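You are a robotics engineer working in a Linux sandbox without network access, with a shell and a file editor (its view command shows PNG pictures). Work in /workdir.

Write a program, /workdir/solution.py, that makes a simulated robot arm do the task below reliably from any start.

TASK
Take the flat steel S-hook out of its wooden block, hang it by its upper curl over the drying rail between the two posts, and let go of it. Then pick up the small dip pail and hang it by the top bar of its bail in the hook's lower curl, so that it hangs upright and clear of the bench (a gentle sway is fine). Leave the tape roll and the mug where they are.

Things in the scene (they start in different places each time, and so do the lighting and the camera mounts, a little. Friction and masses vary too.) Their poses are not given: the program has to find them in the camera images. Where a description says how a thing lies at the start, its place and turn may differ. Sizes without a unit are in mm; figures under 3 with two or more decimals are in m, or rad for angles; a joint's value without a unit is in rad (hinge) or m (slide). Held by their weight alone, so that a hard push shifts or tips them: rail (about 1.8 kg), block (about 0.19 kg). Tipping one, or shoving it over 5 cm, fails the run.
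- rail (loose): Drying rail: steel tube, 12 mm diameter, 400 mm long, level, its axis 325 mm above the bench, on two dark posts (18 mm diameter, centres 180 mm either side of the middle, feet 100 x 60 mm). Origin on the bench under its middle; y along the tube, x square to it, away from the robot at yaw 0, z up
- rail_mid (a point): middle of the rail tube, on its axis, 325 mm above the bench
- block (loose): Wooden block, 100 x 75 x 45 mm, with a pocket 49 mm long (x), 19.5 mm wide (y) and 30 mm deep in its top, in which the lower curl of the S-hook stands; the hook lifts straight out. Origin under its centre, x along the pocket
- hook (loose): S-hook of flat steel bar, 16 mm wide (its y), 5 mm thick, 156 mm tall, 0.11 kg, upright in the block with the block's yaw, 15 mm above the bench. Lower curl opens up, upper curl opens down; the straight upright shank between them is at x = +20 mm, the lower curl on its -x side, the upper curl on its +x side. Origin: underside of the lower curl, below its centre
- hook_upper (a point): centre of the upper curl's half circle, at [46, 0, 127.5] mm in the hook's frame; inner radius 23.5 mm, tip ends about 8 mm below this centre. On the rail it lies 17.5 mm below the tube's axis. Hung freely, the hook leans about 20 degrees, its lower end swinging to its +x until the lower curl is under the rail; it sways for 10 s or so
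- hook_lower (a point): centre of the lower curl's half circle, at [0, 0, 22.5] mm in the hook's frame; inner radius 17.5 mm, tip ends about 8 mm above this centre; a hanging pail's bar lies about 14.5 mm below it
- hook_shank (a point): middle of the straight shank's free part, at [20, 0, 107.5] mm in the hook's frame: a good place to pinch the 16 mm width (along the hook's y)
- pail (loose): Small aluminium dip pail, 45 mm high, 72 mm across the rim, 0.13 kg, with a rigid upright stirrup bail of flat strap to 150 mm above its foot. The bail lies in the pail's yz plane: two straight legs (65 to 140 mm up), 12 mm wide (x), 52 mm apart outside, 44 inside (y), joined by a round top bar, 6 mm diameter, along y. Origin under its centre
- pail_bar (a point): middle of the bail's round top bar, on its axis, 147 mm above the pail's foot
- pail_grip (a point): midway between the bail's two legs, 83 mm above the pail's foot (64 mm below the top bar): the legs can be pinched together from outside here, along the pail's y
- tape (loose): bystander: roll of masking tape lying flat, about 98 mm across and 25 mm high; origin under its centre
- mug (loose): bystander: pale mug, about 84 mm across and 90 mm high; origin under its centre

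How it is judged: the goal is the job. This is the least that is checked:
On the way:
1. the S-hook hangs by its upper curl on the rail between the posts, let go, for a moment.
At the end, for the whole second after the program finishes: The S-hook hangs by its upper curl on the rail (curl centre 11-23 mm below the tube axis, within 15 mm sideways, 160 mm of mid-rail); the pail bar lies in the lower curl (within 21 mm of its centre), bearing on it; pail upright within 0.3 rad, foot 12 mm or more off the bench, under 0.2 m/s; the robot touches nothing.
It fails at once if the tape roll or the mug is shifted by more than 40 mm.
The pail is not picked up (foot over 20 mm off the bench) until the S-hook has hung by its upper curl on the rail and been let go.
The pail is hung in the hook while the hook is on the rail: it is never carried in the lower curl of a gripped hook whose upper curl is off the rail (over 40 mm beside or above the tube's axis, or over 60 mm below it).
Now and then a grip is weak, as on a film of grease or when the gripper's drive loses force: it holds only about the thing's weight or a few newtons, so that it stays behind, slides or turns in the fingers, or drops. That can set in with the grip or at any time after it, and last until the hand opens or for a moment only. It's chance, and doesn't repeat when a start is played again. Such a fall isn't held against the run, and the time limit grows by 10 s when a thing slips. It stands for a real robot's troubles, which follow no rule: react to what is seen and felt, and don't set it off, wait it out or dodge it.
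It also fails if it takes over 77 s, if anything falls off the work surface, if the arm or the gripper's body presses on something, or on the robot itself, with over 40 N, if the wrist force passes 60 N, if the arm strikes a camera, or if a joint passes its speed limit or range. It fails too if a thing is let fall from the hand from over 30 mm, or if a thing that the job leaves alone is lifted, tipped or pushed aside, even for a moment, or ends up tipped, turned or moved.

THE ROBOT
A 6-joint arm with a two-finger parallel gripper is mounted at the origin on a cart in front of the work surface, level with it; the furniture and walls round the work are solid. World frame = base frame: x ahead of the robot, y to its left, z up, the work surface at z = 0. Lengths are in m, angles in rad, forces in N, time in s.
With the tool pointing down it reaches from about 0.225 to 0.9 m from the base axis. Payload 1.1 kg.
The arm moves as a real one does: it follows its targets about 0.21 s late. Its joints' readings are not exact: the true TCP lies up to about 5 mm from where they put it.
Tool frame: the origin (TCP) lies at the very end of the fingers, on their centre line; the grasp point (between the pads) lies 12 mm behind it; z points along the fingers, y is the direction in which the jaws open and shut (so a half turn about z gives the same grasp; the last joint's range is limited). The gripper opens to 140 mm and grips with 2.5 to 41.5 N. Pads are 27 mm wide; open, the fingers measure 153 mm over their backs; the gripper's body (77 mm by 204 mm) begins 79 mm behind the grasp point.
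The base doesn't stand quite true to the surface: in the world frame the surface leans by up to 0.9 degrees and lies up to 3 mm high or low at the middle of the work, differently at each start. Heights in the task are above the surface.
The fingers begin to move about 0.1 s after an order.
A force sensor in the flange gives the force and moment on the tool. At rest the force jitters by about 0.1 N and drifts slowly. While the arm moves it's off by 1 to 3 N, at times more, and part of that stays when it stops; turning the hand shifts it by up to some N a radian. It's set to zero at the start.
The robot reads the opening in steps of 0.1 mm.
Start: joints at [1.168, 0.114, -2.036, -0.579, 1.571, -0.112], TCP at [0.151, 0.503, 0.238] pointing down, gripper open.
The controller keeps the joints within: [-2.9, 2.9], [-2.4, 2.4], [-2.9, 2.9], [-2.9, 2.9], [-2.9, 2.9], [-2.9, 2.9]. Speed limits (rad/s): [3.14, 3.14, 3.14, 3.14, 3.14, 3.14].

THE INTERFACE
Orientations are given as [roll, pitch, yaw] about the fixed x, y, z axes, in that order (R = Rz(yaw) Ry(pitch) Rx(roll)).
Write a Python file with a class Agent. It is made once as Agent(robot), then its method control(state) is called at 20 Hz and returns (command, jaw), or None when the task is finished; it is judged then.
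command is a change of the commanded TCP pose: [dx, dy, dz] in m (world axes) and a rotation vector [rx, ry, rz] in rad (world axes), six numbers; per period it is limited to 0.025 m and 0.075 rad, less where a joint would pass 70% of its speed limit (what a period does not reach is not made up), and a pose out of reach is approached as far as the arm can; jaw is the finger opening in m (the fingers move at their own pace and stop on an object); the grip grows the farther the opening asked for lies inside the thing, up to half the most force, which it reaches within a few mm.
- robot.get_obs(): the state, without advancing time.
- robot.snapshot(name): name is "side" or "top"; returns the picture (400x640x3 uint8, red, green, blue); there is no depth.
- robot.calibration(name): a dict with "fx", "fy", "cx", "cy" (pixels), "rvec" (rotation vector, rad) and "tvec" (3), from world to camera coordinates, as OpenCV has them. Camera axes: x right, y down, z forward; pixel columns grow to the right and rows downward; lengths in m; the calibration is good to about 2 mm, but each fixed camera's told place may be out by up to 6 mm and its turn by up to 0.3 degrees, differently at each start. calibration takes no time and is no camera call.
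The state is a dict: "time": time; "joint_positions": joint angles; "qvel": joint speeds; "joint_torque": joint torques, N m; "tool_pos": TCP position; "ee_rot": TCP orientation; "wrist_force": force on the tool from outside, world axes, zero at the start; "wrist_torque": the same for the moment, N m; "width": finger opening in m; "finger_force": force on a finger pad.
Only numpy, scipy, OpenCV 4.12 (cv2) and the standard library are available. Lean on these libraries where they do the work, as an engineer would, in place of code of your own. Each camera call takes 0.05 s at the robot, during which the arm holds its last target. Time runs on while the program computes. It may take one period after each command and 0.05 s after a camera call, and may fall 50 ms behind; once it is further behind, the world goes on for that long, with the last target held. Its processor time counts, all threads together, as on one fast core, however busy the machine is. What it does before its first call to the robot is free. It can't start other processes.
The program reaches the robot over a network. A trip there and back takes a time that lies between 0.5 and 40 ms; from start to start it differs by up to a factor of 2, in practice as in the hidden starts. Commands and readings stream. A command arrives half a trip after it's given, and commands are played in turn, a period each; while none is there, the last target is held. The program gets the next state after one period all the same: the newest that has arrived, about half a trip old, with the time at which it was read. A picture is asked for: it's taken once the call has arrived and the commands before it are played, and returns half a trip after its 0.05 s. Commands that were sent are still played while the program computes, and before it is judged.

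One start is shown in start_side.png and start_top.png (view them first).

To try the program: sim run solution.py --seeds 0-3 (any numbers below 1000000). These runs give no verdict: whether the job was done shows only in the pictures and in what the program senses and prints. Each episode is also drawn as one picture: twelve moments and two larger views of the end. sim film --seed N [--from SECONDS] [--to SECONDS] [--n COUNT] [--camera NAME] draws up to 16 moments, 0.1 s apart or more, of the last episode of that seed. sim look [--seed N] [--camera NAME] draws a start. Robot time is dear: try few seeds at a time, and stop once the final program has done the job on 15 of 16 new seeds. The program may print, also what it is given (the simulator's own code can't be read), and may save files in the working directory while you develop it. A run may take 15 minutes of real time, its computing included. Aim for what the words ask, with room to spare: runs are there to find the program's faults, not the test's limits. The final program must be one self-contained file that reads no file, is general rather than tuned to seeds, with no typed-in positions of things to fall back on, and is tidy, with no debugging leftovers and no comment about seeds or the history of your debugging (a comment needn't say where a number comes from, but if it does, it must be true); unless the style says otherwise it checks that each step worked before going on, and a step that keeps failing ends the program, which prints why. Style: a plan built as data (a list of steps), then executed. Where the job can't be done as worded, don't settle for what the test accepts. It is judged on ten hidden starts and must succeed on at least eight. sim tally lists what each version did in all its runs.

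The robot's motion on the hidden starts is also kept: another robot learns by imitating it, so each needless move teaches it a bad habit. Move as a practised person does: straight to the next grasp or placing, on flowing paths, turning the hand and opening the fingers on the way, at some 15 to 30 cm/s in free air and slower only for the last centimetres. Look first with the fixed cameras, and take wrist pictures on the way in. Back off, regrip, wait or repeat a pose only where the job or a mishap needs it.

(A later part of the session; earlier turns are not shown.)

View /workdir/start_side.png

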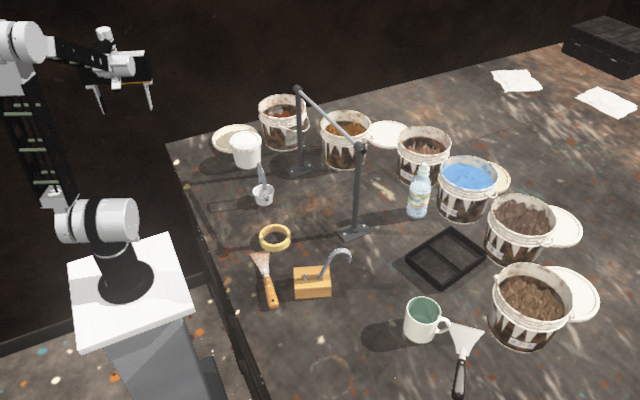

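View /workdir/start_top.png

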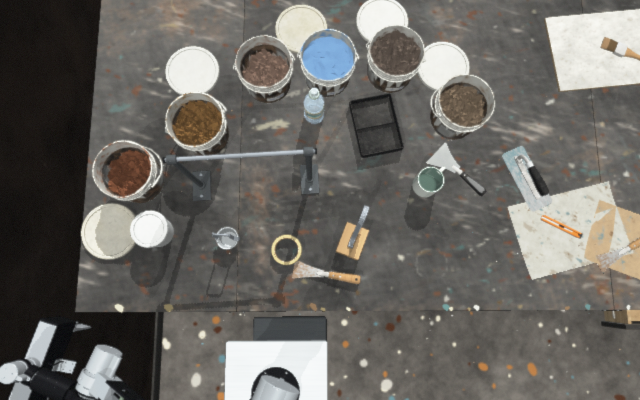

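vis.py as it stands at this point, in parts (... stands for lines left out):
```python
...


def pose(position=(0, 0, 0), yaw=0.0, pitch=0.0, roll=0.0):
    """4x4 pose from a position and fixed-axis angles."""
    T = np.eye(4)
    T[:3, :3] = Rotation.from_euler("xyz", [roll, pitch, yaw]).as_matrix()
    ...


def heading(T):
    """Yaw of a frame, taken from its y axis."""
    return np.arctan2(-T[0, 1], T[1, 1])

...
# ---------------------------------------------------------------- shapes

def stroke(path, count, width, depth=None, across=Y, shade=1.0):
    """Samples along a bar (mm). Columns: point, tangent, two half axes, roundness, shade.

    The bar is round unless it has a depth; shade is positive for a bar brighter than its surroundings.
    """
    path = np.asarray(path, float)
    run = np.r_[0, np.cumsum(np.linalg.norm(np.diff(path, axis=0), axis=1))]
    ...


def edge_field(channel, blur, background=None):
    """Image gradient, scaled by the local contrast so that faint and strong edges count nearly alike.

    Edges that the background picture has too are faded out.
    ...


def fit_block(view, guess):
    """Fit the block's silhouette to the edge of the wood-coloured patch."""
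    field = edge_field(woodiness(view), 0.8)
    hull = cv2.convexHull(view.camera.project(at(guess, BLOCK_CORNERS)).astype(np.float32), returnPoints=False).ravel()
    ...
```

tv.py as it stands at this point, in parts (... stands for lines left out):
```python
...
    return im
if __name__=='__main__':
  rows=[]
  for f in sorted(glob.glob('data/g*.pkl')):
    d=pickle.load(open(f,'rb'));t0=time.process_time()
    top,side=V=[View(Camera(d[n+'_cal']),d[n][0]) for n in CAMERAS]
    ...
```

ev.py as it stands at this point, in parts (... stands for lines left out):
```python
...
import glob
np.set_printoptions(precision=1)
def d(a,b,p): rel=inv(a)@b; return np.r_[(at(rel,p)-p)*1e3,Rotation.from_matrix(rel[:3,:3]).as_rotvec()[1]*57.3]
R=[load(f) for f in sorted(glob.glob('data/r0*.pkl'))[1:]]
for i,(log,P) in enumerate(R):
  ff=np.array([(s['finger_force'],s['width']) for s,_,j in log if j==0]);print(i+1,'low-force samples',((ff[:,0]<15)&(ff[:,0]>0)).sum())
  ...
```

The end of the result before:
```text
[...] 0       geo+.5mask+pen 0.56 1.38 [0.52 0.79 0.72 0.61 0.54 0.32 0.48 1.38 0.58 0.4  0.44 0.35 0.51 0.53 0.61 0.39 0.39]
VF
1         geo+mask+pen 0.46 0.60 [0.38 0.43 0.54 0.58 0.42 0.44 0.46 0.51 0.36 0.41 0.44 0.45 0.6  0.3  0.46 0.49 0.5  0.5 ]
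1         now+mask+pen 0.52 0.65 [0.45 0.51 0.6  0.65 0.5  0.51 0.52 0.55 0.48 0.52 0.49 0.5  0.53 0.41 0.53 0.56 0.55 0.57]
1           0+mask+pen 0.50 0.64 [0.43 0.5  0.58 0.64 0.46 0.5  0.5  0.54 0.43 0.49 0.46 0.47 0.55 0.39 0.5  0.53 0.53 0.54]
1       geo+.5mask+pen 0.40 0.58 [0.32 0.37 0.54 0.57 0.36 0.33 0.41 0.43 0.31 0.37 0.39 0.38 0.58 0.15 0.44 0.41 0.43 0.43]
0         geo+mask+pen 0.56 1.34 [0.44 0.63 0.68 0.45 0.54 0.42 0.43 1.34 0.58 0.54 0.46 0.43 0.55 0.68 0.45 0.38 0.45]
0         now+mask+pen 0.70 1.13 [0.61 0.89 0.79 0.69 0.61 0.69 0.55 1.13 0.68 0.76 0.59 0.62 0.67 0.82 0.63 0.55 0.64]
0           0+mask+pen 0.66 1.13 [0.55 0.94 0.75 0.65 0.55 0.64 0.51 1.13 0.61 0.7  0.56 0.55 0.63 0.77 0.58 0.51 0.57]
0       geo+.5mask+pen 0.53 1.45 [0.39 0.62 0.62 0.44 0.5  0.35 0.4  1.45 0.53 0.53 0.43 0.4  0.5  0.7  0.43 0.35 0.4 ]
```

```bash
cd /workdir; cat > solution.py <<'E'
"""Hang the S-hook on the drying rail, then hang the dip pail in the hook.

Things are found by fitting models of their bars to the edges in both fixed cameras. Before each
hanging move the thing is measured again in the fingers, so that errors of the arm and of the
cameras cancel, and the fingers only open once the pictures show it in place.
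"""
from collections import Counter, namedtuple
from itertools import product

import cv2
import numpy as np
from numpy.linalg import inv, norm
from scipy.optimize import brentq, least_squares
from scipy.spatial.transform import Rotation

cv2.setNumThreads(1)

# A step is a method of Agent. If it fails, its recovery is run and names the step to go on with;
# a step without one is tried again.
Step = namedtuple("Step", "action recovery")
PLAN = [
    Step("survey", None),
    Step("grip_hook", "recover_hook"),
    Step("carry_hook", "recover_hook"),
    Step("hang_hook", "recover_hook"),
    Step("release_hook", "recover_hook"),
    Step("grip_pail", "recover_pail"),
    Step("lift_pail", "recover_pail"),
    Step("carry_pail", "recover_pail"),
    Step("hang_pail", "recover_pail"),
    Step("release_pail", "recover_pail"),
    Step("check_result", "recover_pail"),
]
TRIES = 4

MM = 1e-3
X, Y, Z = np.eye(3)
ORIGIN = np.zeros(3)
CAMERAS = ("top", "side")

# The things, each in its own frame.
RAIL_MID = np.array([0, 0, 325]) * MM
HOOK_UPPER = np.array([46, 0, 127.5]) * MM
HOOK_LOWER = np.array([0, 0, 22.5]) * MM
HOOK_HANG = 17.5 * MM           # the upper curl's centre below the tube's axis
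HOOK_LEAN = np.radians(-24)     # pitch of the hook hanging at rest
PAIL_RIM = np.array([0, 0, 45]) * MM
PAIL_BAR = np.array([0, 0, 147]) * MM
HOOK_WIDTH, PAIL_WIDTH = 16 * MM, 52 * MM

# The robot.
GRASP_POINT = np.array([0, 0, -12]) * MM
BODY_CENTRE, BODY_HALF = np.array([(0, 0, -136), (38.5, 102, 45)]) * MM
SHOULDER_HEIGHT, SIDE_OFFSET, UPPER_ARM, FOREARM = 0.2455, 0.0587, 0.4367, 0.3802
WRIST_LINK, HAND_LENGTH = 0.1538, 0.233
WRIST_RANGE = 2.82

# Grips. The hook's way onto the rail is given as places of the tube in the hook's frame, the pail's
# way into the hook as places of its bar from the lower curl's centre, in the rail's axes.
HOOK_GRIP, HOOK_TILTS, HOOK_OPENING = np.array([20, 0, 92]) * MM, np.radians(np.arange(25, 51, 2.5)), 0.065
PAIL_GRIP, PAIL_TILT, PAIL_OPENING = np.array([0, 0, 93]) * MM, np.radians(45), 0.095
TUBE_BEFORE, TUBE_ENTRY = np.array([(118, 0, 80), (51, 0, 107)]) * MM
BAR_BEFORE, BAR_ENTRY, BAR_SEAT = np.array([(-75, 0, 19), (-5, 0, 19), (0, 0, -15.5)]) * MM

# Motion.
PERIOD, SMOOTHING = 0.05, 9     # s, periods
FAST, MEDIUM, SLOW = 0.27, 0.16, 0.07
TURN_SPEED = 0.9
CONTACT_FORCE = 5.0

# The least match that counts as seen.
SEEN_RAIL, SEEN_BLOCK, SEEN_STANDING, SEEN_MOVED = 0.5, 0.7, 0.42, 0.25


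# ---------------------------------------------------------------- poses

def pose(position=ORIGIN, yaw=0.0, pitch=0.0, roll=0.0):
    """4x4 pose from a position and fixed-axis angles."""
    T = np.eye(4)
    T[:3, :3] = Rotation.from_euler("xyz", [roll, pitch, yaw]).as_matrix()
    T[:3, 3] = position
    return T


def at(T, points):
    """Points of frame T, in the frame that T is given in."""
    return np.asarray(points) @ T[:3, :3].T + T[:3, 3]


def heading(T):
    """Yaw of a frame, taken from its y axis."""
    return np.arctan2(-T[0, 1], T[1, 1])


def nudged(T, deltas, pivot=ORIGIN):
    """T shifted by deltas[:, :3] and turned by deltas[:, 3:] about a pivot, all in its own axes."""
    deltas = np.array(deltas, float)
    D = np.tile(np.eye(4), (len(deltas), 1, 1))
    D[:, :3, :3] = Rotation.from_rotvec(deltas[:, 3:]).as_matrix()
    D[:, :3, 3] = deltas[:, :3] + pivot - D[:, :3, :3] @ pivot
    return T @ D


def grid(x=(0,), y=(0,), z=(0,), pitch=(0,), yaw=(0,)):
    """Every combination of these offsets, as deltas."""
    return list(product(x, y, z, (0,), pitch, yaw))


def span(reach, step):
    return np.arange(-reach, reach + step / 2, step)


# ---------------------------------------------------------------- shapes

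def stroke(path, count, width, depth=None, across=Y, shade=1.0):
    """Samples along a bar (mm). Columns: point, tangent, two half axes, roundness, shade.

    The bar is round unless it has a depth. Shade weighs it, and is negative for a dark bar.
    """
    path = np.asarray(path, float)
    run = np.r_[0, np.cumsum(norm(np.diff(path, axis=0), axis=1))]
    ends = np.column_stack([np.interp(np.linspace(0, run[-1], count + 1), run, c) for c in path.T])
    tangent = np.diff(ends, axis=0)
    tangent /= norm(tangent, axis=1, keepdims=True)
    normal = np.cross(tangent, across)
    return np.column_stack([(ends[1:] + ends[:-1]) / 2 * MM, tangent,
                            np.cross(normal, tangent) * width / 2 * MM, normal * (depth or width) / 2 * MM,
                            np.full(count, depth is None), np.full(count, shade)]).astype(np.float32)


def arc(centre, radius, u, v, start, stop):
    angle = np.radians(np.linspace(start, stop, 40))[:, None]
    return np.asarray(centre) + radius * (np.cos(angle) * u + np.sin(angle) * v)


RAIL = np.vstack([stroke([(0, -163, 325), (0, 163, 325)], 40, 12, across=X),
                  *(stroke([(0, y, 25), (0, y, 305)], 20, 18, shade=-0.8) for y in (-180, 180))])
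HOOK = stroke(np.vstack([(-20, 0, 30.5), arc((0, 0, 22.5), 20, X, Z, 180, 360),
                         arc((46, 0, 127.5), 26, X, Z, 180, 0), (72, 0, 119.5)]), 66, 16, 5)
HOOK_ABOVE_BLOCK = HOOK[HOOK[:, 2] > 0.04]
PAIL = np.vstack([stroke(arc((0, 0, 44), 34.5, X, Y, 0, 360), 32, 4, across=Z),
                  stroke([(0, -25, 147), (0, 25, 147)], 14, 6, across=X, shade=1.5),
                  *(stroke([(0, y, 65), (0, y, 143)], 12, 12, 4, across=X, shade=0.6) for y in (-24, 24)),
                  *(stroke([(0, 0, z - 5), (0, 0, z + 5)], 2, d, shade=0.8) for z, d in ((8, 54), (18, 58), (28, 66)))])
BLOCK_CORNERS = np.array(list(product((-50, 50), (-37.5, 37.5), (0, 45)))) * MM


# ---------------------------------------------------------------- matching shapes to pictures

class Camera:
    def __init__(self, calibration):
        self.focal = np.array([calibration["fx"], calibration["fy"]])
        self.centre = np.array([calibration["cx"], calibration["cy"]])
        self.from_world = nudged(np.eye(4), [np.r_[np.ravel(calibration["tvec"]), np.ravel(calibration["rvec"])]])[0]

    @property
    def position(self):
        return inv(self.from_world)[:3, 3]

    def project(self, points, correction=np.eye(4)):
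        p = at(correction @ self.from_world, points)
        return p[..., :2] / p[..., 2:] * self.focal + self.centre

    def on_plane(self, pixels, height):
        """The world points at this height that are seen at these pixels."""
        rays = np.column_stack([(pixels - self.centre) / self.focal, np.ones(len(pixels))]) @ self.from_world[:3, :3]
        return self.position + rays * (height - self.position[2]) / rays[:, 2:]

    def outline(self, shape, poses):
        """For each pose and sample of a shape: pixel, unit normal, half width, and how far it is seen side-on."""
        T = (self.from_world @ poses).astype(np.float32)
        p, tangent, a, b = (T[:, :3, :3].transpose(1, 0, 2) @ shape[:, k:k + 3].T for k in (0, 3, 6, 9))
        p += T[:, :3, 3].T[..., None]
        u, v = p[0] / p[2], p[1] / p[2]
        nu, nv = v * tangent[2] - tangent[1], tangent[0] - u * tangent[2]
        length = np.sqrt(nu * nu + nv * nv) + 1e-9
        nu, nv = nu / length, nv / length
        nw = -(nu * u + nv * v)
        a, b = (np.abs(nu * axis[0] + nv * axis[1] + nw * axis[2]) for axis in (a, b))
        (fx, fy), (cx, cy) = self.focal.tolist(), self.centre.tolist()
        half = np.where(shape[:, 12] > 0, np.sqrt(a * a + b * b), a + b) * fx / p[2]
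        return u * fx + cx, v * fy + cy, nu, nv, np.maximum(half, 0.9), np.minimum(1.5 * length, 1)


def sample(image, u, v):
    return cv2.remap(image, np.asarray(u, np.float32), np.asarray(v, np.float32), cv2.INTER_LINEAR)


def gradient(channel, blur):
    smooth = cv2.GaussianBlur(channel, (0, 0), blur)
    return [cv2.Sobel(smooth, cv2.CV_32F, dx, dy, ksize=1, scale=0.5) for dx, dy in ((1, 0), (0, 1))]


def edge_field(channel, blur):
    """Image gradient, scaled by the local contrast so that faint and strong edges count nearly alike."""
    gx, gy = gradient(channel, blur)
    contrast = cv2.sqrt(cv2.GaussianBlur(gx * gx + gy * gy, (0, 0), 2.0) + 50 / blur)
    return cv2.merge([gx / contrast, gy / contrast])


class View:
    """One picture. Given the picture of the start, shapes only match where it has changed since."""

    def __init__(self, camera, image, start_image=None):
        self.camera, self.image = camera, image
        self.grey = np.minimum(image[..., 1], image[..., 2]).astype(np.float32)     # wood and paint come out dark
        self.edges = edge_field(self.grey, 0.6)
        self.changed = None
        if start_image is not None:
            difference = np.maximum.reduce(cv2.split(cv2.absdiff(image, start_image))).astype(np.float32)
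            self.changed = np.clip((difference - 6) / 16, 0, 1)
            self.changed_edges = cv2.merge(gradient(self.changed, 0.6))

    def match(self, shape, poses):
        """How well a shape shows in the picture at each pose: about 0 for not at all, 1 for very well."""
        u, v, nu, nv, half, side_on = self.camera.outline(shape, poses)

        def inward_steps(field):
            for side in (-1, 1):
                g = sample(field, u + side * half * nu, v + side * half * nv)
                yield -side * (g[..., 0] * nu + g[..., 1] * nv)

        left, right = (np.maximum(step * np.sign(shape[:, 13]), 0) for step in inward_steps(self.edges))
        value = (left + right) / 8 + 0.75 * np.sqrt(left * right)
        if self.changed is not None:
            value += sum(inward_steps(self.changed_edges)) + sample(self.changed, u, v) - 1
        return (value * side_on * np.abs(shape[:, 13])).mean(1)


def match(shape, views, poses):
    return sum(view.match(shape, poses) for view in views) / len(views)


def maximise(score, spread, rounds, count):
    """Cross-entropy search for the deltas with the best score; spread is their expected size."""
    rng = np.random.default_rng(0)
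    spread = np.asarray(spread, float)
    mean, covariance = np.zeros(6), np.eye(6)
    for k in range(rounds):
        trials = rng.multivariate_normal(mean, covariance, count if k else 3 * count, method="cholesky")
        trials[0] = mean
        values = score(trials * spread) - 0.004 * (trials ** 2).sum(1)
        best = trials[np.argsort(-values)[:count // 8]]
        mean = best[:6].mean(0)
        covariance = 0.25 * covariance + 0.75 * (best - mean).T @ (best - mean) / len(best) + 1e-6 * np.eye(6)
    return mean * spread, float(score(mean[None] * spread)[0])


Found = namedtuple("Found", "pose quality")


def best_found(candidates):
    return max(candidates, key=lambda found: found.quality, default=Found(None, 0.0))


def fit(shape, views, guess, spread, pivot=ORIGIN, rounds=9, count=120):
    """The pose near a guess at which a shape matches the views best."""
    delta, quality = maximise(lambda deltas: match(shape, views, nudged(guess, deltas, pivot)), spread, rounds, count)
    return Found(nudged(guess, [delta], pivot)[0], quality)


def search(shape, views, guesses, spread, pivot=ORIGIN, keep=1, **effort):
    """Fit from the most promising of many guesses."""
    guesses = np.array(guesses)
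    promising = guesses[np.argsort(-match(shape[::2], views, guesses))[:keep]]
    return best_found(fit(shape, views, guess, spread, pivot, **effort) for guess in promising)


def on_bench(shift, turn, height=0.0):
    """Spread for a thing that stands upright."""
    return [shift, shift, height, 0, 0, turn]


# ---------------------------------------------------------------- finding the things

def in_reach(point):
    return point[0] > 0.15 and 0.25 < np.hypot(point[0], point[1]) < 0.85


def find_rail(top):
    """From above the tube is a long bright line; the posts fix its ends."""
    ridges = cv2.morphologyEx(top.grey, cv2.MORPH_TOPHAT, np.ones((7, 7), np.uint8)) > 35
    lines = cv2.HoughLinesP(ridges.astype(np.uint8), 1, np.pi / 360, 50, minLineLength=70, maxLineGap=4)
    guesses = []
    for line in [] if lines is None else lines:
        a, b = top.camera.on_plane(line.reshape(2, 2), RAIL_MID[2])
        middle = (a + b) / 2 - RAIL_MID
        along = (b - a) * np.sign(np.cross(middle, b - a)[2])
        if in_reach(middle):
            guesses += list(nudged(pose(middle, np.arctan2(-along[0], along[1])), grid(y=span(0.084, 0.006))))
    return search(RAIL, [top], guesses, on_bench(0.004, 0.015), keep=3, rounds=6, count=64) if guesses else Found(None, 0.0)


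def woodiness(view):
    return view.image[..., 0].astype(np.float32) - view.image[..., 2]


def fit_block(view, guess):
    """Fit the block's silhouette to the edge of the wood-coloured patch."""
    field = edge_field(woodiness(view), 0.8)
    hull = cv2.convexHull(view.camera.project(at(guess, BLOCK_CORNERS)).astype(np.float32), returnPoints=False).ravel()
    shares = np.linspace(0.1, 0.9, 9)[:, None]

    def score(deltas):
        T = nudged(guess, deltas)
        corners = view.camera.project(BLOCK_CORNERS[hull] @ T[:, :3, :3].transpose(0, 2, 1) + T[:, None, :3, 3])
        sides = np.roll(corners, -1, axis=1) - corners
        pixels = (corners[:, :, None] + shares * sides[:, :, None]).reshape(len(T), -1, 2)
        g = sample(field, pixels[..., 0], pixels[..., 1]).reshape(len(T), len(hull), -1, 2).mean(2)
        return (g[..., 1] * sides[..., 0] - g[..., 0] * sides[..., 1]).sum(1) / norm(sides, axis=2).sum(1)

    delta, quality = maximise(score, on_bench(0.007, 0.06), 8, 100)
    return Found(nudged(guess, [delta])[0], quality)


def find_block(top):
    """The wood-coloured patch that is most like the block."""
    mask = ((woodiness(top) > 45) & (top.image[..., 0] > 110)).astype(np.uint8)
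    mask = cv2.morphologyEx(mask, cv2.MORPH_CLOSE, np.ones((5, 5), np.uint8))
    mask = cv2.morphologyEx(mask, cv2.MORPH_OPEN, np.ones((3, 3), np.uint8))
    candidates = []
    for contour in cv2.findContours(mask, cv2.RETR_EXTERNAL, cv2.CHAIN_APPROX_SIMPLE)[0]:
        centre, size, angle = cv2.minAreaRect(top.camera.on_plane(contour[:, 0], 0.04)[:, :2].astype(np.float32))
        if in_reach(centre) and 0.08 < max(size) < 0.135 and 0.06 < min(size) < 0.105:
            candidates += [fit_block(top, pose((*centre, 0), np.radians(angle + turn))) for turn in (0, 90)]
    return best_found(candidates)


def find_pail(top, side):
    """The bright ring of the rim's size that has a bail over it. Gives its pose according to each camera."""
    radius = 34.5 * MM * top.camera.focal[0] / (top.camera.position[2] - PAIL_RIM[2])
    off_ring = np.hypot(*np.mgrid[-17:18, -17:18]) - radius
    ring, outside = np.exp(-off_ring ** 2 / 2), np.exp(-(off_ring - 3) ** 2 / 2)
    response = cv2.filter2D(top.grey, -1, ring / ring.sum() - outside / outside.sum())
    peaks = np.argwhere((response == cv2.dilate(response, np.ones((15, 15), np.uint8))) & (response > 15))
    peaks = peaks[np.argsort(-response[tuple(peaks.T)])]
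    places = [place for place in top.camera.on_plane(peaks[:, ::-1], PAIL_RIM[2]) - PAIL_RIM if in_reach(place)]
    offsets = grid(x=span(0.003, 0.003), y=span(0.003, 0.003), yaw=span(1.5, 0.15))
    candidates = []
    for place in places[:5]:
        above = search(PAIL, [top], nudged(pose(place), offsets), on_bench(0.003, 0.15), rounds=6, count=64)
        guesses = nudged(above.pose, grid(x=span(0.018, 0.003), y=span(0.018, 0.003)))
        beside = search(PAIL, [side], guesses, on_bench(0.003, 0.15), rounds=6, count=64)
        candidates.append(Found((above.pose, beside.pose), (above.quality + beside.quality) / 2))
    return best_found(candidates)


def align_cameras(cameras, sightings):
    """Correct the told camera poses, within their tolerances, so that they agree about the things seen.

    A sighting is (marks on a thing, its pose according to each camera). Returns the things' poses.
    """
    seen = [[camera.project(at(T, marks)) for camera, T in zip(cameras, poses)] for marks, poses in sightings]
    middle = np.mean([poses[0][:3, 3] for _, poses in sightings], axis=0)
    tolerances = np.r_[np.tile([0.003] * 3 + [0.0025] * 3, 2), 0.002, 0.008, 0.008]    # cameras, then the surface

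    def unpack(x):
        surface = nudged(np.eye(4), [(0, 0, *x[12:15], 0)], middle)[0]
        things = [surface @ poses[0] @ pose((dx, dy, 0), turn)
                  for (_, poses), (dx, dy, turn) in zip(sightings, x[15:].reshape(-1, 3))]
        return nudged(np.eye(4), x[:12].reshape(2, 6)), things

    def residuals(x):
        corrections, things = unpack(x)
        errors = [(camera.project(at(thing, marks), correction) - pixels).ravel() / 0.5
                  for (marks, _), thing, in_cameras in zip(sightings, things, seen)
                  for camera, correction, pixels in zip(cameras, corrections, in_cameras)]
        return np.concatenate([x[:15] / tolerances, *errors])

    corrections, things = unpack(least_squares(residuals, np.zeros(15 + 3 * len(sightings)), method="lm").x)
    for camera, correction in zip(cameras, corrections):
        camera.from_world = correction @ camera.from_world
    return things


def find_standing_hook(views, block):
    """The hook stands in the block's pocket, either way round, and may lean on the pocket's edge."""
    guesses = [block @ pose((0, 0, 15 * MM) + HOOK_LOWER, yaw, pitch) @ pose(-HOOK_LOWER)
               for yaw in (0, np.pi) for pitch in np.arange(-0.2, 0.6, 0.03)]
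    return search(HOOK_ABOVE_BLOCK, views, guesses, [0.002, 0.001, 0.002, 0.01, 0.04, 0.01], HOOK_LOWER, keep=2)


def find_held(shape, views, expected, grip, most_turn):
    """A thing in the fingers: about where it is expected, unless it clearly has slid or turned."""
    spread = [0.003, 0.004, 0.003, 0.005, most_turn / 20, 0.005]
    near = fit(shape, views, expected, spread, grip)
    turned = nudged(expected, grid(pitch=span(most_turn, 0.1)), grip)
    slid = nudged(np.eye(4), grid(span(0.012, 0.004), span(0.004, 0.004), np.arange(-0.064, 0.01, 0.004)))
    far = search(shape, views, (turned[:, None] @ slid).reshape(-1, 4, 4), spread, grip, keep=2, rounds=7)
    return far if far.quality > near.quality + 0.05 else near


def find_hanging_hook(views, rail, along):
    """The hook on the rail, about this far from its middle, at any lean it can swing to."""
    rest = rail @ pose(RAIL_MID + (0, along, -HOOK_HANG), 0, HOOK_LEAN) @ pose(-HOOK_UPPER)
    guesses = nudged(rest, grid(y=span(0.009, 0.003), pitch=span(0.8, 0.04)), HOOK_UPPER)
    return search(HOOK, views, guesses, [0.002, 0.003, 0.002, 0.005, 0.03, 0.01], HOOK_UPPER)


def find_hanging_pail(views, rail, hook):
    """The pail with its bar in the hook's lower curl."""
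    rest = rail.copy()
    rest[:3, 3] = at(hook, HOOK_LOWER) + rail[:3, :3] @ (BAR_SEAT - PAIL_BAR)
    guesses = nudged(rest, grid(x=span(0.004, 0.004), y=span(0.012, 0.004), pitch=span(0.24, 0.04)), PAIL_BAR)
    return search(PAIL, views, guesses, [0.002, 0.003, 0.002, 0.03, 0.03, 0.05], PAIL_BAR)


# ---------------------------------------------------------------- the hand and the arm

def hand_pose(grasp_point, yaw, tilt):
    """Tool pose for a grasp point, with the fingers tilted forward from straight down."""
    return pose(grasp_point, yaw, -tilt, np.pi) @ pose(-GRASP_POINT)


def backed(tool, distance):
    return tool @ pose(-distance * Z)


def raised(tool, height):
    return pose(height * Z) @ tool


def wrist_angle(tool):
    """The fourth joint's angle at a tool pose."""
    wrist = at(tool, -HAND_LENGTH * Z)
    turn = np.arctan2(wrist[1], wrist[0]) - np.arcsin(SIDE_OFFSET / np.hypot(*wrist[:2]))
    ahead = np.array([np.cos(turn), np.sin(turn), 0])
    tilt = np.arctan2(tool[:3, 2] @ ahead, -tool[2, 2])
    r, z = wrist @ ahead - WRIST_LINK * np.cos(tilt), wrist[2] - WRIST_LINK * np.sin(tilt) - SHOULDER_HEIGHT
    elbow = np.arccos(np.clip((r * r + z * z - UPPER_ARM ** 2 - FOREARM ** 2) / (2 * UPPER_ARM * FOREARM), -1, 1))
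    shoulder = np.arctan2(r, z) - np.arctan2(FOREARM * np.sin(elbow), UPPER_ARM + FOREARM * np.cos(elbow))
    return np.pi / 2 - tilt - shoulder - elbow


def reachable(tool, pivot=GRASP_POINT):
    """The pose, tilted about a point of the tool towards straight down as far as the wrist's range needs."""
    def tilted(angle):
        return nudged(tool, [(0, 0, 0, 0, -angle, 0)], pivot)[0]

    def room(angle):
        return wrist_angle(tilted(angle)) + WRIST_RANGE

    if wrist_angle(tool) + WRIST_RANGE > -1e-3:
        return tool
    if room(1.2) < 0:
        raise Setback("the arm cannot reach there")
    return tilted(brentq(room, 0, 1.2, xtol=1e-4))


def body_clearance(tool, rail):
    """Distance between the gripper's body and the rail's tube and posts."""
    points = at(inv(tool) @ rail, RAIL[:, :3])
    return norm(np.maximum(np.abs(points - BODY_CENTRE) - BODY_HALF, 0), axis=1).min() - 9 * MM


def trajectory(start, legs):
    """Tool poses, one a period, along legs of (pose, speed), with smooth start, corners and stop."""
    pieces, clock, last = [], 0.0, start
    for goal, speed in legs:
        shift = goal[:3, 3] - last[:3, 3]
        turn = Rotation.from_matrix(goal[:3, :3] @ last[:3, :3].T).as_rotvec()
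        duration = max(norm(shift) / speed, norm(turn) / TURN_SPEED, 1e-6)
        pieces.append((clock, duration, shift, turn))
        clock, last = clock + duration, goal
    window = np.hanning(SMOOTHING + 2)[1:-1]
    times = np.arange(2 - SMOOTHING, np.ceil(clock / PERIOD) + SMOOTHING) * PERIOD
    poses = np.tile(start, (len(times) - SMOOTHING + 1, 1, 1))
    for begin, duration, shift, turn in pieces:
        progress = np.convolve(np.clip((times - begin) / duration, 0, 1), window / window.sum(), "valid")
        poses[:, :3, 3] += np.outer(progress, shift)
        poses[:, :3, :3] = Rotation.from_rotvec(np.outer(progress, turn)).as_matrix() @ poses[:, :3, :3]
    return poses


# ---------------------------------------------------------------- the agent

class Setback(Exception):
    """A step did not work."""


def seen(found, least, complaint):
    if found.quality < least:
        raise Setback(complaint)
    return found.pose


class Agent:
    """Steps and moves are generators that yield one (command, jaw) a period."""

    def __init__(self, robot):
        self.robot = robot
        self.cameras = self.start_images = None
        self.state = self.target = None
        self.jaw = 0.14
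        self.rail = self.block = self.hook = self.pail = None   # poses where they last stood or hung
        self.held_width = None      # width of the thing in the fingers, if any
        self.in_hand = None         # its pose in the tool frame
        self.side_error = 0.0       # how far along the tool's y the cameras see the fingers from their reading
        self.hook_sways = False
        self.way_out = []           # legs that clear the last release; they begin the next move
        self.commands = self.execute(PLAN)

    def control(self, state):
        self.state = state
        return next(self.commands, None)

    def execute(self, plan):
        self.target = self.tool
        actions, failures, index = [step.action for step in plan], Counter(), 0
        while index < len(plan):
            action, recovery = plan[index]
            try:
                yield from getattr(self, action)()
                index += 1
            except Setback as setback:
                print(f"{self.state['time']:.1f} s, {action}: {setback}")
                failures[action] += 1
                try:
                    if failures[action] >= TRIES:
                        raise Setback(f"{action} failed {TRIES} times")
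                    if recovery:
                        index = actions.index((yield from getattr(self, recovery)()))
                except Setback as reason:
                    print(f"Stopped: {reason}")
                    return
        print(f"Done at {self.state['time']:.1f} s: the pail hangs in the hook on the rail.")

    # ------------------------------------------------------------ sensing

    @property
    def tool(self):
        roll, pitch, yaw = self.state["ee_rot"]
        return pose(self.state["tool_pos"], yaw, pitch, roll)

    def look(self, for_changes=True):
        images = [self.robot.snapshot(name) for name in CAMERAS]
        self.state = self.robot.get_obs()
        starts = self.start_images if for_changes else [None] * len(images)
        return [View(*parts) for parts in zip(self.cameras, images, starts)]

    def measure_held(self, shape, views, most_turn):
        """Update where the thing sits in the fingers, and return its pose."""
        grip = at(inv(self.in_hand), GRASP_POINT) * (1, 0, 1)
        found = find_held(shape, views, self.tool @ self.in_hand, grip, most_turn)
        if found.quality >= SEEN_MOVED:
            self.in_hand = inv(self.tool) @ found.pose
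        return self.tool @ self.in_hand

    def hanging_hook(self, views):
        along = at(inv(self.rail) @ self.hook, HOOK_UPPER)[1]
        return seen(find_hanging_hook(views, self.rail, along), SEEN_MOVED, "the hook is not hanging on the rail")

    def lean(self, hook):
        up = (inv(self.rail) @ hook)[:3, 2]
        return np.arctan2(up[0], up[2])

    def bar_offset(self, pail, hook):
        """The pail's bar from the centre of the hook's lower curl, in the rail's axes."""
        return (at(pail, PAIL_BAR) - at(hook, HOOK_LOWER)) @ self.rail[:3, :3]

    # ------------------------------------------------------------ moving

    def command(self, goal):
        turn = Rotation.from_matrix(goal[:3, :3] @ self.target[:3, :3].T).as_rotvec()
        change = np.r_[goal[:3, 3] - self.target[:3, 3], turn]
        self.target = goal
        yield change, self.jaw
        if self.held_width and self.state["width"] < self.held_width - 0.006:
            self.held_width = None
            raise Setback("it slipped out of the fingers")

    def wait(self, seconds):
        for _ in range(round(seconds / PERIOD)):
            yield from self.command(self.target)

    def move(self, *legs, guarded=False):
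        """Follow the legs. A guarded move stops where it feels something; returns whether it did."""
        force = np.array(self.state["wrist_force"])
        for goal in trajectory(self.target, legs):
            yield from self.command(reachable(goal))
            if guarded and norm(self.state["wrist_force"] - force) > CONTACT_FORCE:
                for stop in trajectory(self.target, [(self.tool, FAST)])[::-2][::-1]:
                    yield from self.command(stop)
                return True
        return False

    def settle(self):
        """Let the arm catch up with its target."""
        for _ in range(12):
            yield from self.wait(PERIOD)
            if np.abs(self.state["qvel"]).max() < 0.04:
                break
        if norm(self.target[:3, 3] - self.tool[:3, 3]) > 0.012:
            self.target = self.tool     # the controller left out part of a command

    def clear_of_rail(self, tool, distance):
        """The pose, drawn back if need be so that the fingers are at least this far before the rail."""
        excess = max(at(inv(self.rail), tool[:3, 3])[0] + distance, 0)
        return pose(-excess * self.rail[:3, 0]) @ tool

    def pick(self, thing, grasp, opening, width):
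        """Go to a grasp in one flowing move, the last stretch along the fingers, and close on the thing."""
        legs, self.way_out, self.jaw = self.way_out, [], opening
        grasp = grasp @ pose(-self.side_error * Y)
        yield from self.move(*legs, (reachable(backed(grasp, 0.12)), FAST), (backed(grasp, 0.025), MEDIUM), (grasp, SLOW))
        self.jaw = 0.0
        for _ in range(24):
            before = self.state["width"]
            yield from self.wait(PERIOD)
            if self.state["width"] < width + 0.012 and abs(self.state["width"] - before) < 0.0005:
                break
        if abs(self.state["width"] - width) > 0.004:
            raise Setback(f"the fingers closed to {self.state['width'] / MM:.0f} mm, not {width / MM:.0f}")
        self.held_width, self.in_hand = width, inv(self.tool) @ thing

    def let_go(self, opening):
        self.held_width, self.jaw = None, opening
        for _ in range(20):
            yield from self.wait(PERIOD)
            if self.state["width"] > opening - 0.025:
                return
        raise Setback("the fingers did not open")

    def holding(self, frame, point):
        """Tool pose that puts a point of the held thing at a frame's origin, turned like it if the wrist allows."""
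        return reachable(frame @ pose(-np.asarray(point)) @ inv(self.in_hand), at(self.in_hand, point))

    def hook_at_rail(self, tube, lean):
        return self.holding(self.rail @ pose(RAIL_MID, 0, lean), tube)

    def pail_at_hook(self, offset):
        curl = self.rail.copy()
        curl[:3, 3] = at(self.hook, HOOK_LOWER)
        return self.holding(curl @ pose(offset), PAIL_BAR)

    # ------------------------------------------------------------ the steps

    def survey(self):
        yield from self.wait(PERIOD)
        self.cameras = [Camera(self.robot.calibration(name)) for name in CAMERAS]
        top, side = views = self.look(for_changes=False)
        self.start_images = [view.image for view in views]
        rail = seen(find_rail(top), SEEN_RAIL, "the rail is not to be seen")
        block = seen(find_block(top), SEEN_BLOCK, "the block is not to be seen")
        pail_poses = seen(find_pail(top, side), SEEN_STANDING, "the pail is not to be seen")
        near_rail = nudged(rail, grid(x=span(0.021, 0.003), y=span(0.024, 0.006)))
        rail, self.block, pail = align_cameras(self.cameras, [
            (list(product((0,), (-0.18, 0.18), (0.05, RAIL_MID[2]))),
             (rail, search(RAIL, [side], near_rail, on_bench(0.004, 0.01)).pose)),
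            (BLOCK_CORNERS[1::2], (block, fit_block(side, block).pose)),
            ([PAIL_RIM, PAIL_BAR], pail_poses)])
        self.rail = fit(RAIL, views, rail, on_bench(0.002, 0.005, 0.002)).pose
        self.pail = fit(PAIL, views, pail, on_bench(0.002, 0.08, 0.002)).pose
        self.hook = seen(find_standing_hook(views, self.block), SEEN_STANDING, "the hook is not to be seen in the block")

    def grip_hook(self):
        """Pinch the shank with the hand as upright as the nearest post allows, which leaves room to lean the hook."""
        grasps = [reachable(hand_pose(at(self.hook, HOOK_GRIP), heading(self.hook), tilt)) for tilt in HOOK_TILTS]
        grasp = next((T for T in grasps if body_clearance(T, self.rail) > 0.02), grasps[-1])
        yield from self.pick(self.hook, grasp, HOOK_OPENING, HOOK_WIDTH)

    def carry_hook(self):
        """Rise in the hook's own plane until the fingers would be clear of a hook left behind, then go to the rail."""
        backwards = at(pose(yaw=heading(self.hook)), -X)
        ahead_of_rail = at(inv(self.rail), self.target[:3, 3])[0]
        out = raised(self.target, 0.05)
        clear = pose(0.07 * Z + np.clip(ahead_of_rail + 0.14, 0, 0.06) * backwards) @ out
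        yield from self.move((out, MEDIUM), (clear, FAST), (self.hook_at_rail(TUBE_BEFORE, HOOK_LEAN), FAST))

    def hang_hook(self):
        """Pass the upper curl over the tube and lower it, leaning as it will hang so that it hardly sways."""
        touched = False
        for attempt in range(TRIES + 1):
            yield from self.settle()
            hook = self.measure_held(HOOK, self.look(), 0.9)
            self.side_error = at(self.in_hand, HOOK_GRIP)[1]
            x, _, z = RAIL_MID - at(inv(self.rail) @ hook, HOOK_UPPER)
            in_curl = np.hypot(x, z) < 0.026
            if in_curl and ((abs(x) < 0.008 and z > 0.009) or (touched and z > 0)):
                self.hook = hook
                self.hook_sways = abs(self.lean(hook) - HOOK_LEAN) > 0.07
                return
            if attempt == TRIES:
                raise Setback("the upper curl does not come to lie on the tube")
            lean = self.lean(hook) + np.clip(HOOK_LEAN - self.lean(hook), -0.2, 0.2)
            tube = at(inv(hook) @ self.rail, RAIL_MID)
            way = [] if in_curl else [TUBE_ENTRY]
            if not in_curl and tube[2] > 0.1 and (tube[0] > 0.065 or tube[2] > 0.15):
                way = [(TUBE_BEFORE[0], 0, tube[2]), TUBE_BEFORE, TUBE_ENTRY]
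            lean = self.lean(self.hook_at_rail(HOOK_UPPER, lean) @ self.in_hand)
            seat = HOOK_UPPER + at(pose(pitch=-lean), (HOOK_HANG + MM) * Z)
            touched = yield from self.move(*[(self.hook_at_rail(point, lean), MEDIUM) for point in way],
                                           (self.hook_at_rail(seat, lean), SLOW), guarded=True)

    def release_hook(self):
        yield from self.let_go(HOOK_OPENING)
        self.hook = self.hanging_hook(self.look())
        self.way_out = [(reachable(self.clear_of_rail(self.target, 0.075)), MEDIUM)]

    def grip_pail(self):
        if self.pail[:2, 0] @ self.pail[:2, 3] < 0:
            self.pail = self.pail @ pose(yaw=np.pi)
        grasp = reachable(hand_pose(at(self.pail, PAIL_GRIP), heading(self.pail), PAIL_TILT))
        yield from self.pick(self.pail, grasp, PAIL_OPENING, PAIL_WIDTH)

    def lift_pail(self):
        """See that the pail comes along before moving sideways, which would tip one left behind."""
        legs = [(raised(self.target, 0.045), MEDIUM)]
        if abs(self.bar_offset(self.pail, self.hook)[0]) < 0.06:
            low = self.clear_of_rail(raised(self.target, 0.01), 0.07)
            legs = [(raised(self.target, 0.01), SLOW), (low, MEDIUM), (raised(low, 0.035), MEDIUM)]
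        yield from self.move(*legs)
        views = self.look(for_changes=False)
        carried = self.tool @ self.in_hand
        guesses = nudged(carried, grid(span(0.004, 0.002), span(0.006, 0.002), np.arange(-0.05, 0.007, 0.002)))
        pail = guesses[np.argmax(match(PAIL, views, guesses))]
        if carried[2, 3] - pail[2, 3] > 0.018:
            self.in_hand = inv(self.tool) @ pail
            raise Setback("the pail slides in the fingers")

    def carry_pail(self):
        before = self.pail_at_hook(BAR_BEFORE)
        passing = trajectory(self.target, [(before, FAST)])
        passing = passing[len(passing) // 3].copy()
        passing[2, 3] = before[2, 3]
        yield from self.move((self.clear_of_rail(passing, 0.075), FAST), (before, FAST))

    def still_hook(self, views):
        """The hanging hook's pose, once it sways so little that the bar can pass into it."""
        hooks = [self.hanging_hook(views)]
        if self.hook_sways or abs(self.lean(hooks[0]) - HOOK_LEAN) > 0.07:
            deadline = self.state["time"] + 14
            while len(hooks) < 3 or np.ptp([self.lean(hook) for hook in hooks[-3:]]) > 0.07:
                if self.state["time"] > deadline:
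                    raise Setback("the hook does not stop swaying")
                yield from self.wait(PERIOD)
                views = self.look()
                hooks.append(self.hanging_hook(views))
        self.hook_sways = False
        return sorted(hooks[-3:], key=self.lean)[len(hooks[-3:]) // 2], views

    def hang_pail(self):
        """Pass the bar over the lower curl's tip and lower it into the curl."""
        yield from self.settle()
        self.hook, views = yield from self.still_hook(self.look())
        pail = self.measure_held(PAIL, views, 0.3)
        if at(inv(self.in_hand), GRASP_POINT)[2] > PAIL_GRIP[2] + 0.025:
            raise Setback("the pail has slid in the fingers")
        way = [BAR_ENTRY] if self.bar_offset(pail, self.hook)[2] > BAR_BEFORE[2] - 0.008 else [BAR_BEFORE, BAR_ENTRY]
        for _ in range(TRIES):
            yield from self.move(*[(self.pail_at_hook(offset), MEDIUM) for offset in way],
                                 (self.pail_at_hook(BAR_SEAT), SLOW), guarded=True)
            yield from self.settle()
            views = self.look()
            pail = self.measure_held(PAIL, views, 0.3)
            x, y, z = self.bar_offset(pail, self.hanging_hook(views))
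            if abs(x) < 0.012 and abs(y) < 0.016 and -0.024 < z < -0.003:
                return
            if not (abs(x) < 0.018 and abs(y) < 0.016 and -0.024 < z < 0.03):
                break
            way = []
        self.hook_sways = True
        raise Setback("the bar does not come to lie in the lower curl")

    def release_pail(self):
        yield from self.let_go(PAIL_OPENING)
        yield from self.move((reachable(raised(self.clear_of_rail(self.target, 0.07), 0.02)), MEDIUM))

    def pail_hangs(self, views):
        self.hook = self.hanging_hook(views)
        return find_hanging_pail(views, self.rail, self.hook).quality >= SEEN_MOVED

    def check_result(self):
        if not self.pail_hangs(self.look()):
            raise Setback("the pail is not hanging in the hook")
        yield from self.wait(PERIOD)

    # ------------------------------------------------------------ recoveries

    def stand_back(self, opening):
        """Open the hand and take it out of the cameras' way, towards the base."""
        self.way_out = []
        yield from self.let_go(opening)
        bearing = np.arctan2(self.target[1, 3], self.target[0, 3])
        aside = hand_pose(at(pose(yaw=bearing), (0.33, 0, 0.25)), bearing, 0.3)
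        yield from self.move((reachable(backed(self.target, 0.08)), MEDIUM), (aside, FAST))
        yield from self.settle()

    def recover_hook(self):
        if self.held_width:
            raise Setback("the hook cannot be hung, and is kept in the hand")
        yield from self.stand_back(HOOK_OPENING)
        hanging = find_hanging_hook(self.look(), self.rail, 0.0)
        if hanging.quality >= SEEN_MOVED:
            self.hook, self.hook_sways = hanging.pose, True
            return "grip_pail"
        views = self.look(for_changes=False)
        block = seen(find_block(views[0]), SEEN_BLOCK, "the block is not to be seen")
        self.block = raised(block, self.block[2, 3] - block[2, 3])
        self.hook = seen(find_standing_hook(views, self.block), SEEN_STANDING,
                         "the hook is neither in the block nor on the rail; one lying on the bench cannot be taken up")
        return "grip_hook"

    def put_pail_back(self):
        """Stand the held pail where it was taken from, which is known to be free."""
        legs = []
        if norm((self.tool @ self.in_hand - self.pail)[:2, 3]) > 0.03:
            away = self.clear_of_rail(self.target, 0.075)
            lift = max(0.06 - (away @ self.in_hand - self.pail)[2, 3], 0)
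            legs = [(away, MEDIUM), (raised(away, lift), MEDIUM), (self.holding(raised(self.pail, 0.06), ORIGIN), FAST)]
        yield from self.move(*legs, (self.holding(self.pail, ORIGIN), SLOW))
        yield from self.settle()

    def recover_pail(self):
        if self.held_width:
            yield from self.put_pail_back()
        yield from self.stand_back(PAIL_OPENING)
        if self.pail_hangs(self.look()):
            return "check_result"
        views = self.look(for_changes=False)
        above, _ = seen(find_pail(*views), SEEN_STANDING,
                        "the pail is neither upright on the bench nor in the hook; one on its side cannot be taken up")
        self.pail = fit(PAIL, views, raised(above, self.pail[2, 3] - above[2, 3]), on_bench(0.003, 0.1, 0.002)).pose
        return "grip_pail"
E
cat > ev4.py <<'E'
from solution import *
import glob,pickle,time
np.set_printoptions(suppress=True,precision=1,linewidth=200)
class Rob:
    def __init__(s,d): s.d=d
    def calibration(s,n): return s.d[n+'_cal']
    def snapshot(s,n): return s.d[n][1]
    def get_obs(s): return s.d['st']
def survey(f):
    d=pickle.load(open(f,'rb'));a=Agent(Rob(d));a.state=d['st'];a.target=a.tool;list(a.survey());return a,d
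def dd(a,b,p): rel=inv(a)@b; return np.r_[(at(rel,p)-p)*1e3,Rotation.from_matrix(rel[:3,:3]).as_rotvec()[1]*57.3]
if __name__=='__main__':
  for f in sorted(glob.glob('data/g*.pkl')):
    t=time.process_time();a,d=survey(f);t=time.process_time()-t
    V=a.look(False);f3=lambda T:np.r_[T[:3,3]*1e3,heading(T)*57.3]
    print('%.2f'%t,['%.2f'%x.quality for x in(find_rail(V[0]),find_block(V[0]),find_pail(*V),find_standing_hook(V,a.block))],f3(a.rail),f3(a.hook),'%.1f'%(a.lean(a.hook)*57.3),f3(a.pail))
  for f in sorted(glob.glob('data/r0*.pkl'))[2:11]:
    log,P=pickle.load(open(f,'rb'));print(f)
    for p in P[1:]:
      V=[]
      for im,c,s in zip(p['ims'],p['cams'],P[0]['ims']):
        C=Camera.__new__(Camera);C.__dict__=c;V.append(View(C,im,s))
      h=find_hanging_hook(V,p['rail'],0);o=' %.1f hanging %.2f %5.1f'%(p['t'],h.quality,np.degrees(np.arctan2(*(inv(p['rail'])@h.pose)[[0,2],2])))
      o+=' hpail %.2f'%find_hanging_pail(V,p['rail'],h.pose).quality
      F=[View(v.camera,v.image) for v in V]
      o+=' stand %.2f pail %.2f'%(find_standing_hook(F,p['block']).quality,find_pail(*F).quality)
      for tag,k in p['notes']:
        if tag=='held':
          sh,g,mt,pt=(HOOK,HOOK_GRIP,.9,HOOK_UPPER) if p['held']<.03 else (PAIL,PAIL_GRIP,.3,PAIL_BAR)
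          t=time.process_time();T,q=find_held(sh,V,k['before'],g,mt);t=time.process_time()-t
          W=k['before']@pose((0.003,0,.03))@pose(g,0,-.6*mt)@pose(-g)
          T2,q2=find_held(sh,V,W,g+(0,0,-.03),mt)
          o+=f"  {'hook' if sh is HOOK else 'pail'} {t:.2f}s q{q:.2f} {dd(k['before'],T,pt)} | wide {q2:.2f} {dd(T,T2,pt)}"
      print(o)
E
OMP_NUM_THREADS=1 python3 ev4.py
```

```text
0.17 ['0.80', '1.29', '0.59', '0.86'] [ 688.6 -117.5   -0.   -11.3] [ 487.6 -241.8   15.4  -22.4] 19.9 [508.7 205.6   0.7   8.6]
0.16 ['0.81', '1.30', '0.63', '0.84'] [650.6 -13.6   0.4  -9.4] [ 504.  -259.    15.2  -39.5] 18.5 [463.3 224.3   0.6  18.1]
0.14 ['0.76', '1.33', '0.48', '0.66'] [711.2 -47.4   0.6   4.6] [ 457.2 -387.1   15.9  -25.1] 16.9 [481.6 227.8  -1.   30.4]
0.13 ['0.80', '1.34', '0.46', '0.68'] [695.9 -22.3  -0.8  10.6] [ 414.5 -391.6   16.5  -25.1] 18.1 [450.3 176.2  -0.2  17.1]
0.14 ['0.82', '1.35', '0.50', '0.68'] [682.2 -53.6   0.7  -9.7] [ 438.6 -348.9   16.9  -42.2] 17.8 [507.5 249.1  -1.6  21.8]
0.13 ['0.81', '1.30', '0.52', '0.63'] [636.    0.6   1.8   9.8] [ 476.6 -292.6   13.7  -21.6] 17.8 [485.9 184.8   1.   33.2]
0.14 ['0.79', '1.24', '0.55', '0.73'] [691.3 -20.6   1.1  -5.7] [ 514.9 -287.    16.2  -20.3] 20.3 [415.4 226.6   1.1  36.7]
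0.14 ['0.77', '1.34', '0.57', '0.64'] [610.3 -29.5   0.5  -6.4] [ 440.2 -269.2   15.5  -25.1] 18.7 [450.  173.    0.2   4.4]
0.15 ['0.86', '1.27', '0.58', '0.73'] [675.  -61.6   0.5  -1.2] [ 428.1 -321.1   16.7  -39.9] 16.2 [417.4 120.8  -2.2  15.8]
0.14 ['0.76', '1.31', '0.50', '0.83'] [672.6 -55.1   0.8  -3.5] [ 479.4 -209.1   14.7  -29.1] 19.2 [480.8 134.    1.4  13.6]
0.14 ['0.81', '1.34', '0.49', '0.70'] [635.5  21.1   0.8  -9.4] [ 451.8 -279.    15.8  -20.1] 19.9 [470.3 130.   -1.9  33.1]
0.15 ['0.78', '1.26', '0.45', '0.85'] [634.  -80.4   1.5 -10.7] [ 477.3 -308.2   13.4  -41.6] 15.9 [457.2 251.   -2.1  21.4]
data/r002.pkl
 8.6 hanging -0.25  18.1 hpail -0.29 stand 0.11 pail 0.29  hook 0.07s q0.63 [ 2.3  0.5 -4.9  0.6] | wide 0.63 [ 0.2  0.7 -1.1 -0. ]
 10.3 hanging 0.57 -23.1 hpail -0.42 stand 0.11 pail 0.32  hook 0.07s q0.57 [0.1 0.2 1.3 0.2] | wide 0.57 [ 0.2  0.2 -0.2  0.1]
 10.8 hanging 0.68 -25.3 hpail -0.26 stand 0.11 pail 0.32
 17.1 hanging 0.81 -25.8 hpail 0.04 stand 0.11 pail 0.29  pail 0.04s q0.54 [ 1.9  2.9 -0.5 -0.7] | wide 0.54 [ 0.4  0.2 -0.7  0.2]
 18.6 hanging 0.76 -25.2 hpail 0.17 stand 0.11 pail 0.13  pail 0.04s q0.21 [-4.7 -3.7  3.6 -0.6] | wide 0.21 [-2.  -0.9  2.8 -1.8]
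 19.9 hanging 0.75 -24.3 hpail 0.44 stand 0.11 pail 0.42
data/r003.pkl
 8.6 hanging -0.12  20.3 hpail -0.22 stand 0.13 pail 0.28  hook 0.06s q0.88 [ 2.3  7.5 -3.  -0.6] | wide 0.89 [ 0.4  0.3 -0.7  0.2]
 10.4 hanging 0.75 -23.7 hpail -0.32 stand 0.13 pail 0.31  hook 0.07s q0.75 [ 1.2  1.4 -1.5 -0.2] | wide 0.75 [ 0.2  0.3 -0.7  0.1]
 10.8 hanging 0.82 -28.0 hpail -0.44 stand 0.13 pail 0.30
 16.8 hanging 1.02 -24.5 hpail -0.08 stand 0.13 pail 0.15  pail 0.04s q0.51 [ 1.6 -0.4 -0.4  1.2] | wide 0.52 [ 1.3  0.6 -1.8  0.8]
 18.5 hanging 0.82 -26.6 hpail 0.38 stand 0.13 pail 0.13  pail 0.04s q0.38 [ 1.  -0.2 -0.7  0. ] | wide 0.38 [-0.  -0.   0.4  0.1]
 19.9 hanging 0.87 -24.2 hpail 0.50 stand 0.13 pail 0.35
data/r004.pkl
 8.3 hanging -0.29  21.2 hpail -0.33 stand 0.09 pail 0.38  hook 0.07s q0.71 [-2.4  4.1  1.5  0.7] | wide 0.70 [ 0.4  0.2 -0.4  0.3]
 10.1 hanging 0.64 -23.3 hpail -0.27 stand 0.09 pail 0.30  hook 0.06s q0.64 [ 0.9  1.4 -0.8  0.7] | wide 0.64 [ 0.1 -0.1 -0.   0.1]
 10.6 hanging 0.64 -24.5 hpail -0.37 stand 0.08 pail 0.30
 16.6 hanging 0.81 -24.3 hpail -0.41 stand 0.09 pail 0.21  pail 0.04s q0.50 [ 0.3  4.1 -3.2  1.1] | wide 0.50 [ 0.7  0.6 -1.8  0.3]
 18.4 hanging 0.69 -24.3 hpail 0.39 stand 0.09 pail 0.12  pail 0.04s q0.35 [ 1.8  1.8 -1.8  0.2] | wide 0.37 [ 2.9  5.3 -6.1  0.3]
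 19.8 hanging 0.70 -24.3 hpail 0.51 stand 0.09 pail 0.41
data/r005.pkl
 8.1 hanging -0.64  15.8 hpail -0.41 stand 0.33 pail 0.16  hook 0.05s q1.01 [ 4.6  7.5 -1.1  1.4] | wide 1.01 [0.2 0.1 0.1 0.1]
 9.8 hanging 0.83 -16.0 hpail -0.41 stand 0.29 pail 0.37  hook 0.06s q0.83 [ 0.7  2.3 -1.   0. ] | wide 0.83 [ 0.1  0.2 -0.1  0. ]
 10.2 hanging 0.76 -26.5 hpail -0.31 stand 0.28 pail 0.37
 15.9 hanging 0.91 -25.3 hpail -0.48 stand 0.33 pail 0.35  pail 0.04s q0.66 [-3.5  4.7  0.4 -0.1] | wide 0.66 [ 0.1  0.2 -0.2  0.2]
 17.8 hanging 0.77 -26.6 hpail 0.30 stand 0.26 pail 0.10  pail 0.04s q0.29 [ 0.2 -0.4 -0.3 -0.5] | wide 0.31 [-6.7  0.1 -0.4 -3.8]
 19.1 hanging 0.79 -24.1 hpail 0.45 stand 0.27 pail 0.44
data/r006.pkl
 8.1 hanging -0.17  16.4 hpail -0.15 stand 0.14 pail 0.34  hook 0.06s q0.69 [ 1.3  2.1 -0.1  0.4] | wide 0.69 [ 0.2  0.2 -0.3  0.1]
 9.8 hanging 0.64 -25.1 hpail -0.21 stand 0.14 pail 0.35  hook 0.06s q0.64 [ 0.3  0.2  1.  -0.8] | wide 0.64 [ 0.2  0.1 -0.3  0.2]
 10.2 hanging 0.73 -23.9 hpail -0.30 stand 0.14 pail 0.35
 15.6 hanging 0.85 -24.3 hpail -0.29 stand 0.14 pail 0.32  pail 0.04s q0.55 [-1.4  2.   2.5  0.2] | wide 0.55 [-0.4 -0.2  1.2  0.2]
 17.3 hanging 0.70 -24.3 hpail 0.38 stand 0.13 pail 0.19  pail 0.04s q0.38 [ 2.4  2.8 -1.8 -0.2] | wide 0.37 [ 0.8  0.4 -1.2  0.3]
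 18.5 hanging 0.71 -24.3 hpail 0.39 stand 0.14 pail 0.19
data/r007.pkl
 8.1 hanging -0.14  21.1 hpail -0.42 stand 0.11 pail 0.32  hook 0.06s q0.96 [-0.2  7.3 -7.5  4.8] | wide 0.96 [ 0.8  0.1 -0.7  0.6]
 9.8 hanging 0.82 -23.4 hpail -0.34 stand 0.11 pail 0.44  hook 0.05s q0.82 [ 0.8  1.6 -1.9  0.8] | wide 0.82 [ 0.2  0.3 -0.4  0.1]
 10.3 hanging 0.80 -23.9 hpail -0.50 stand 0.11 pail 0.45
 16.5 hanging 0.95 -24.1 hpail -0.50 stand 0.11 pail 0.30  pail 0.04s q0.56 [-3.1  1.8 -2.5 -0.1] | wide 0.56 [ 0.3  0.1 -0.4  0.2]
 18.2 hanging 0.78 -24.3 hpail 0.40 stand 0.11 pail 0.11  pail 0.04s q0.40 [ 0.8 -0.2 -0.5 -0.2] | wide 0.40 [ 0.2  0.1 -0.3  0.2]
 19.6 hanging 0.80 -23.5 hpail 0.64 stand 0.11 pail 0.48
data/r008.pkl
 8.0 hanging -0.36  16.7 hpail -0.32 stand 0.14 pail 0.39  hook 0.06s q0.47 [ 0.8  4.8 -2.3  2. ] | wide 0.31 [ -0.4   7.6  -4.3 -19.5]
 9.8 hanging 0.49 -24.3 hpail -0.41 stand 0.14 pail 0.45  hook 0.06s q0.49 [-0.6  1.1  0.8 -0.3] | wide 0.49 [ 0.2 -0.1  0.1  0.2]
 10.2 hanging 0.51 -24.4 hpail -0.35 stand 0.14 pail 0.45
 15.7 hanging 0.59 -24.4 hpail -0.41 stand 0.14 pail 0.30  pail 0.04s q0.56 [ 0.   1.9  1.3 -0.2] | wide 0.56 [-0.  -0.   0.4  0.2]
 17.5 hanging 0.46 -24.2 hpail 0.33 stand 0.14 pail 0.17  pail 0.04s q0.31 [ 0.1 -0.4 -1.5 -0.8] | wide 0.31 [ 0.1  5.2 -4.3 -1.5]
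 18.9 hanging 0.46 -24.3 hpail 0.44 stand 0.14 pail 0.41
data/r009.pkl
 8.1 hanging -0.09  19.3 hpail -0.27 stand 0.10 pail 0.48  hook 0.06s q0.85 [-1.1 -0.5 -4.2  0.5] | wide 0.58 [ -0.    1.4  -1.5 -18. ]
 9.8 hanging 0.76 -23.2 hpail -0.33 stand 0.10 pail 0.31  hook 0.06s q0.75 [ 0.8 -1.7  2.2  1.1] | wide 0.70 [ 0.9  3.2 -4.   0.1]
 10.3 hanging 0.85 -25.5 hpail -0.37 stand 0.10 pail 0.31
 16.3 hanging 1.02 -24.9 hpail -0.02 stand 0.10 pail 0.14  pail 0.04s q0.43 [ 2.2 -1.2  1.8  0.6] | wide 0.43 [-0.7 -1.5  1.6  0.1]
 17.4 hanging 1.02 -24.9 hpail -0.15 stand 0.10 pail 0.15
data/r010.pkl
 8.2 hanging -0.33  22.5 hpail -0.39 stand 0.16 pail 0.14  hook 0.06s q0.78 [ 1.4  7.  -1.1  1.5] | wide 0.78 [ 0.4 -0.   0.2  0.2]
 9.9 hanging 0.78 -23.2 hpail -0.36 stand 0.16 pail 0.31  hook 0.06s q0.77 [ 0.4  2.2 -2.7  1.1] | wide 0.77 [ 0.2  0.4 -0.7  0.1]
 10.4 hanging 0.80 -23.9 hpail -0.37 stand 0.16 pail 0.31
 16.1 hanging 1.04 -23.9 hpail -0.40 stand 0.16 pail 0.33  pail 0.04s q0.60 [-2.4  4.2 -1.6  1.1] | wide 0.60 [ 0.1  0.3 -0.4  0.1]
 17.9 hanging 0.87 -24.2 hpail 0.45 stand 0.16 pail 0.15  pail 0.04s q0.45 [ 1.   1.5 -1.6  0.1] | wide 0.45 [ 0.2  0.1 -0.2  0.1]
 19.3 hanging 0.86 -23.7 hpail 0.49 stand 0.16 pail 0.33
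```

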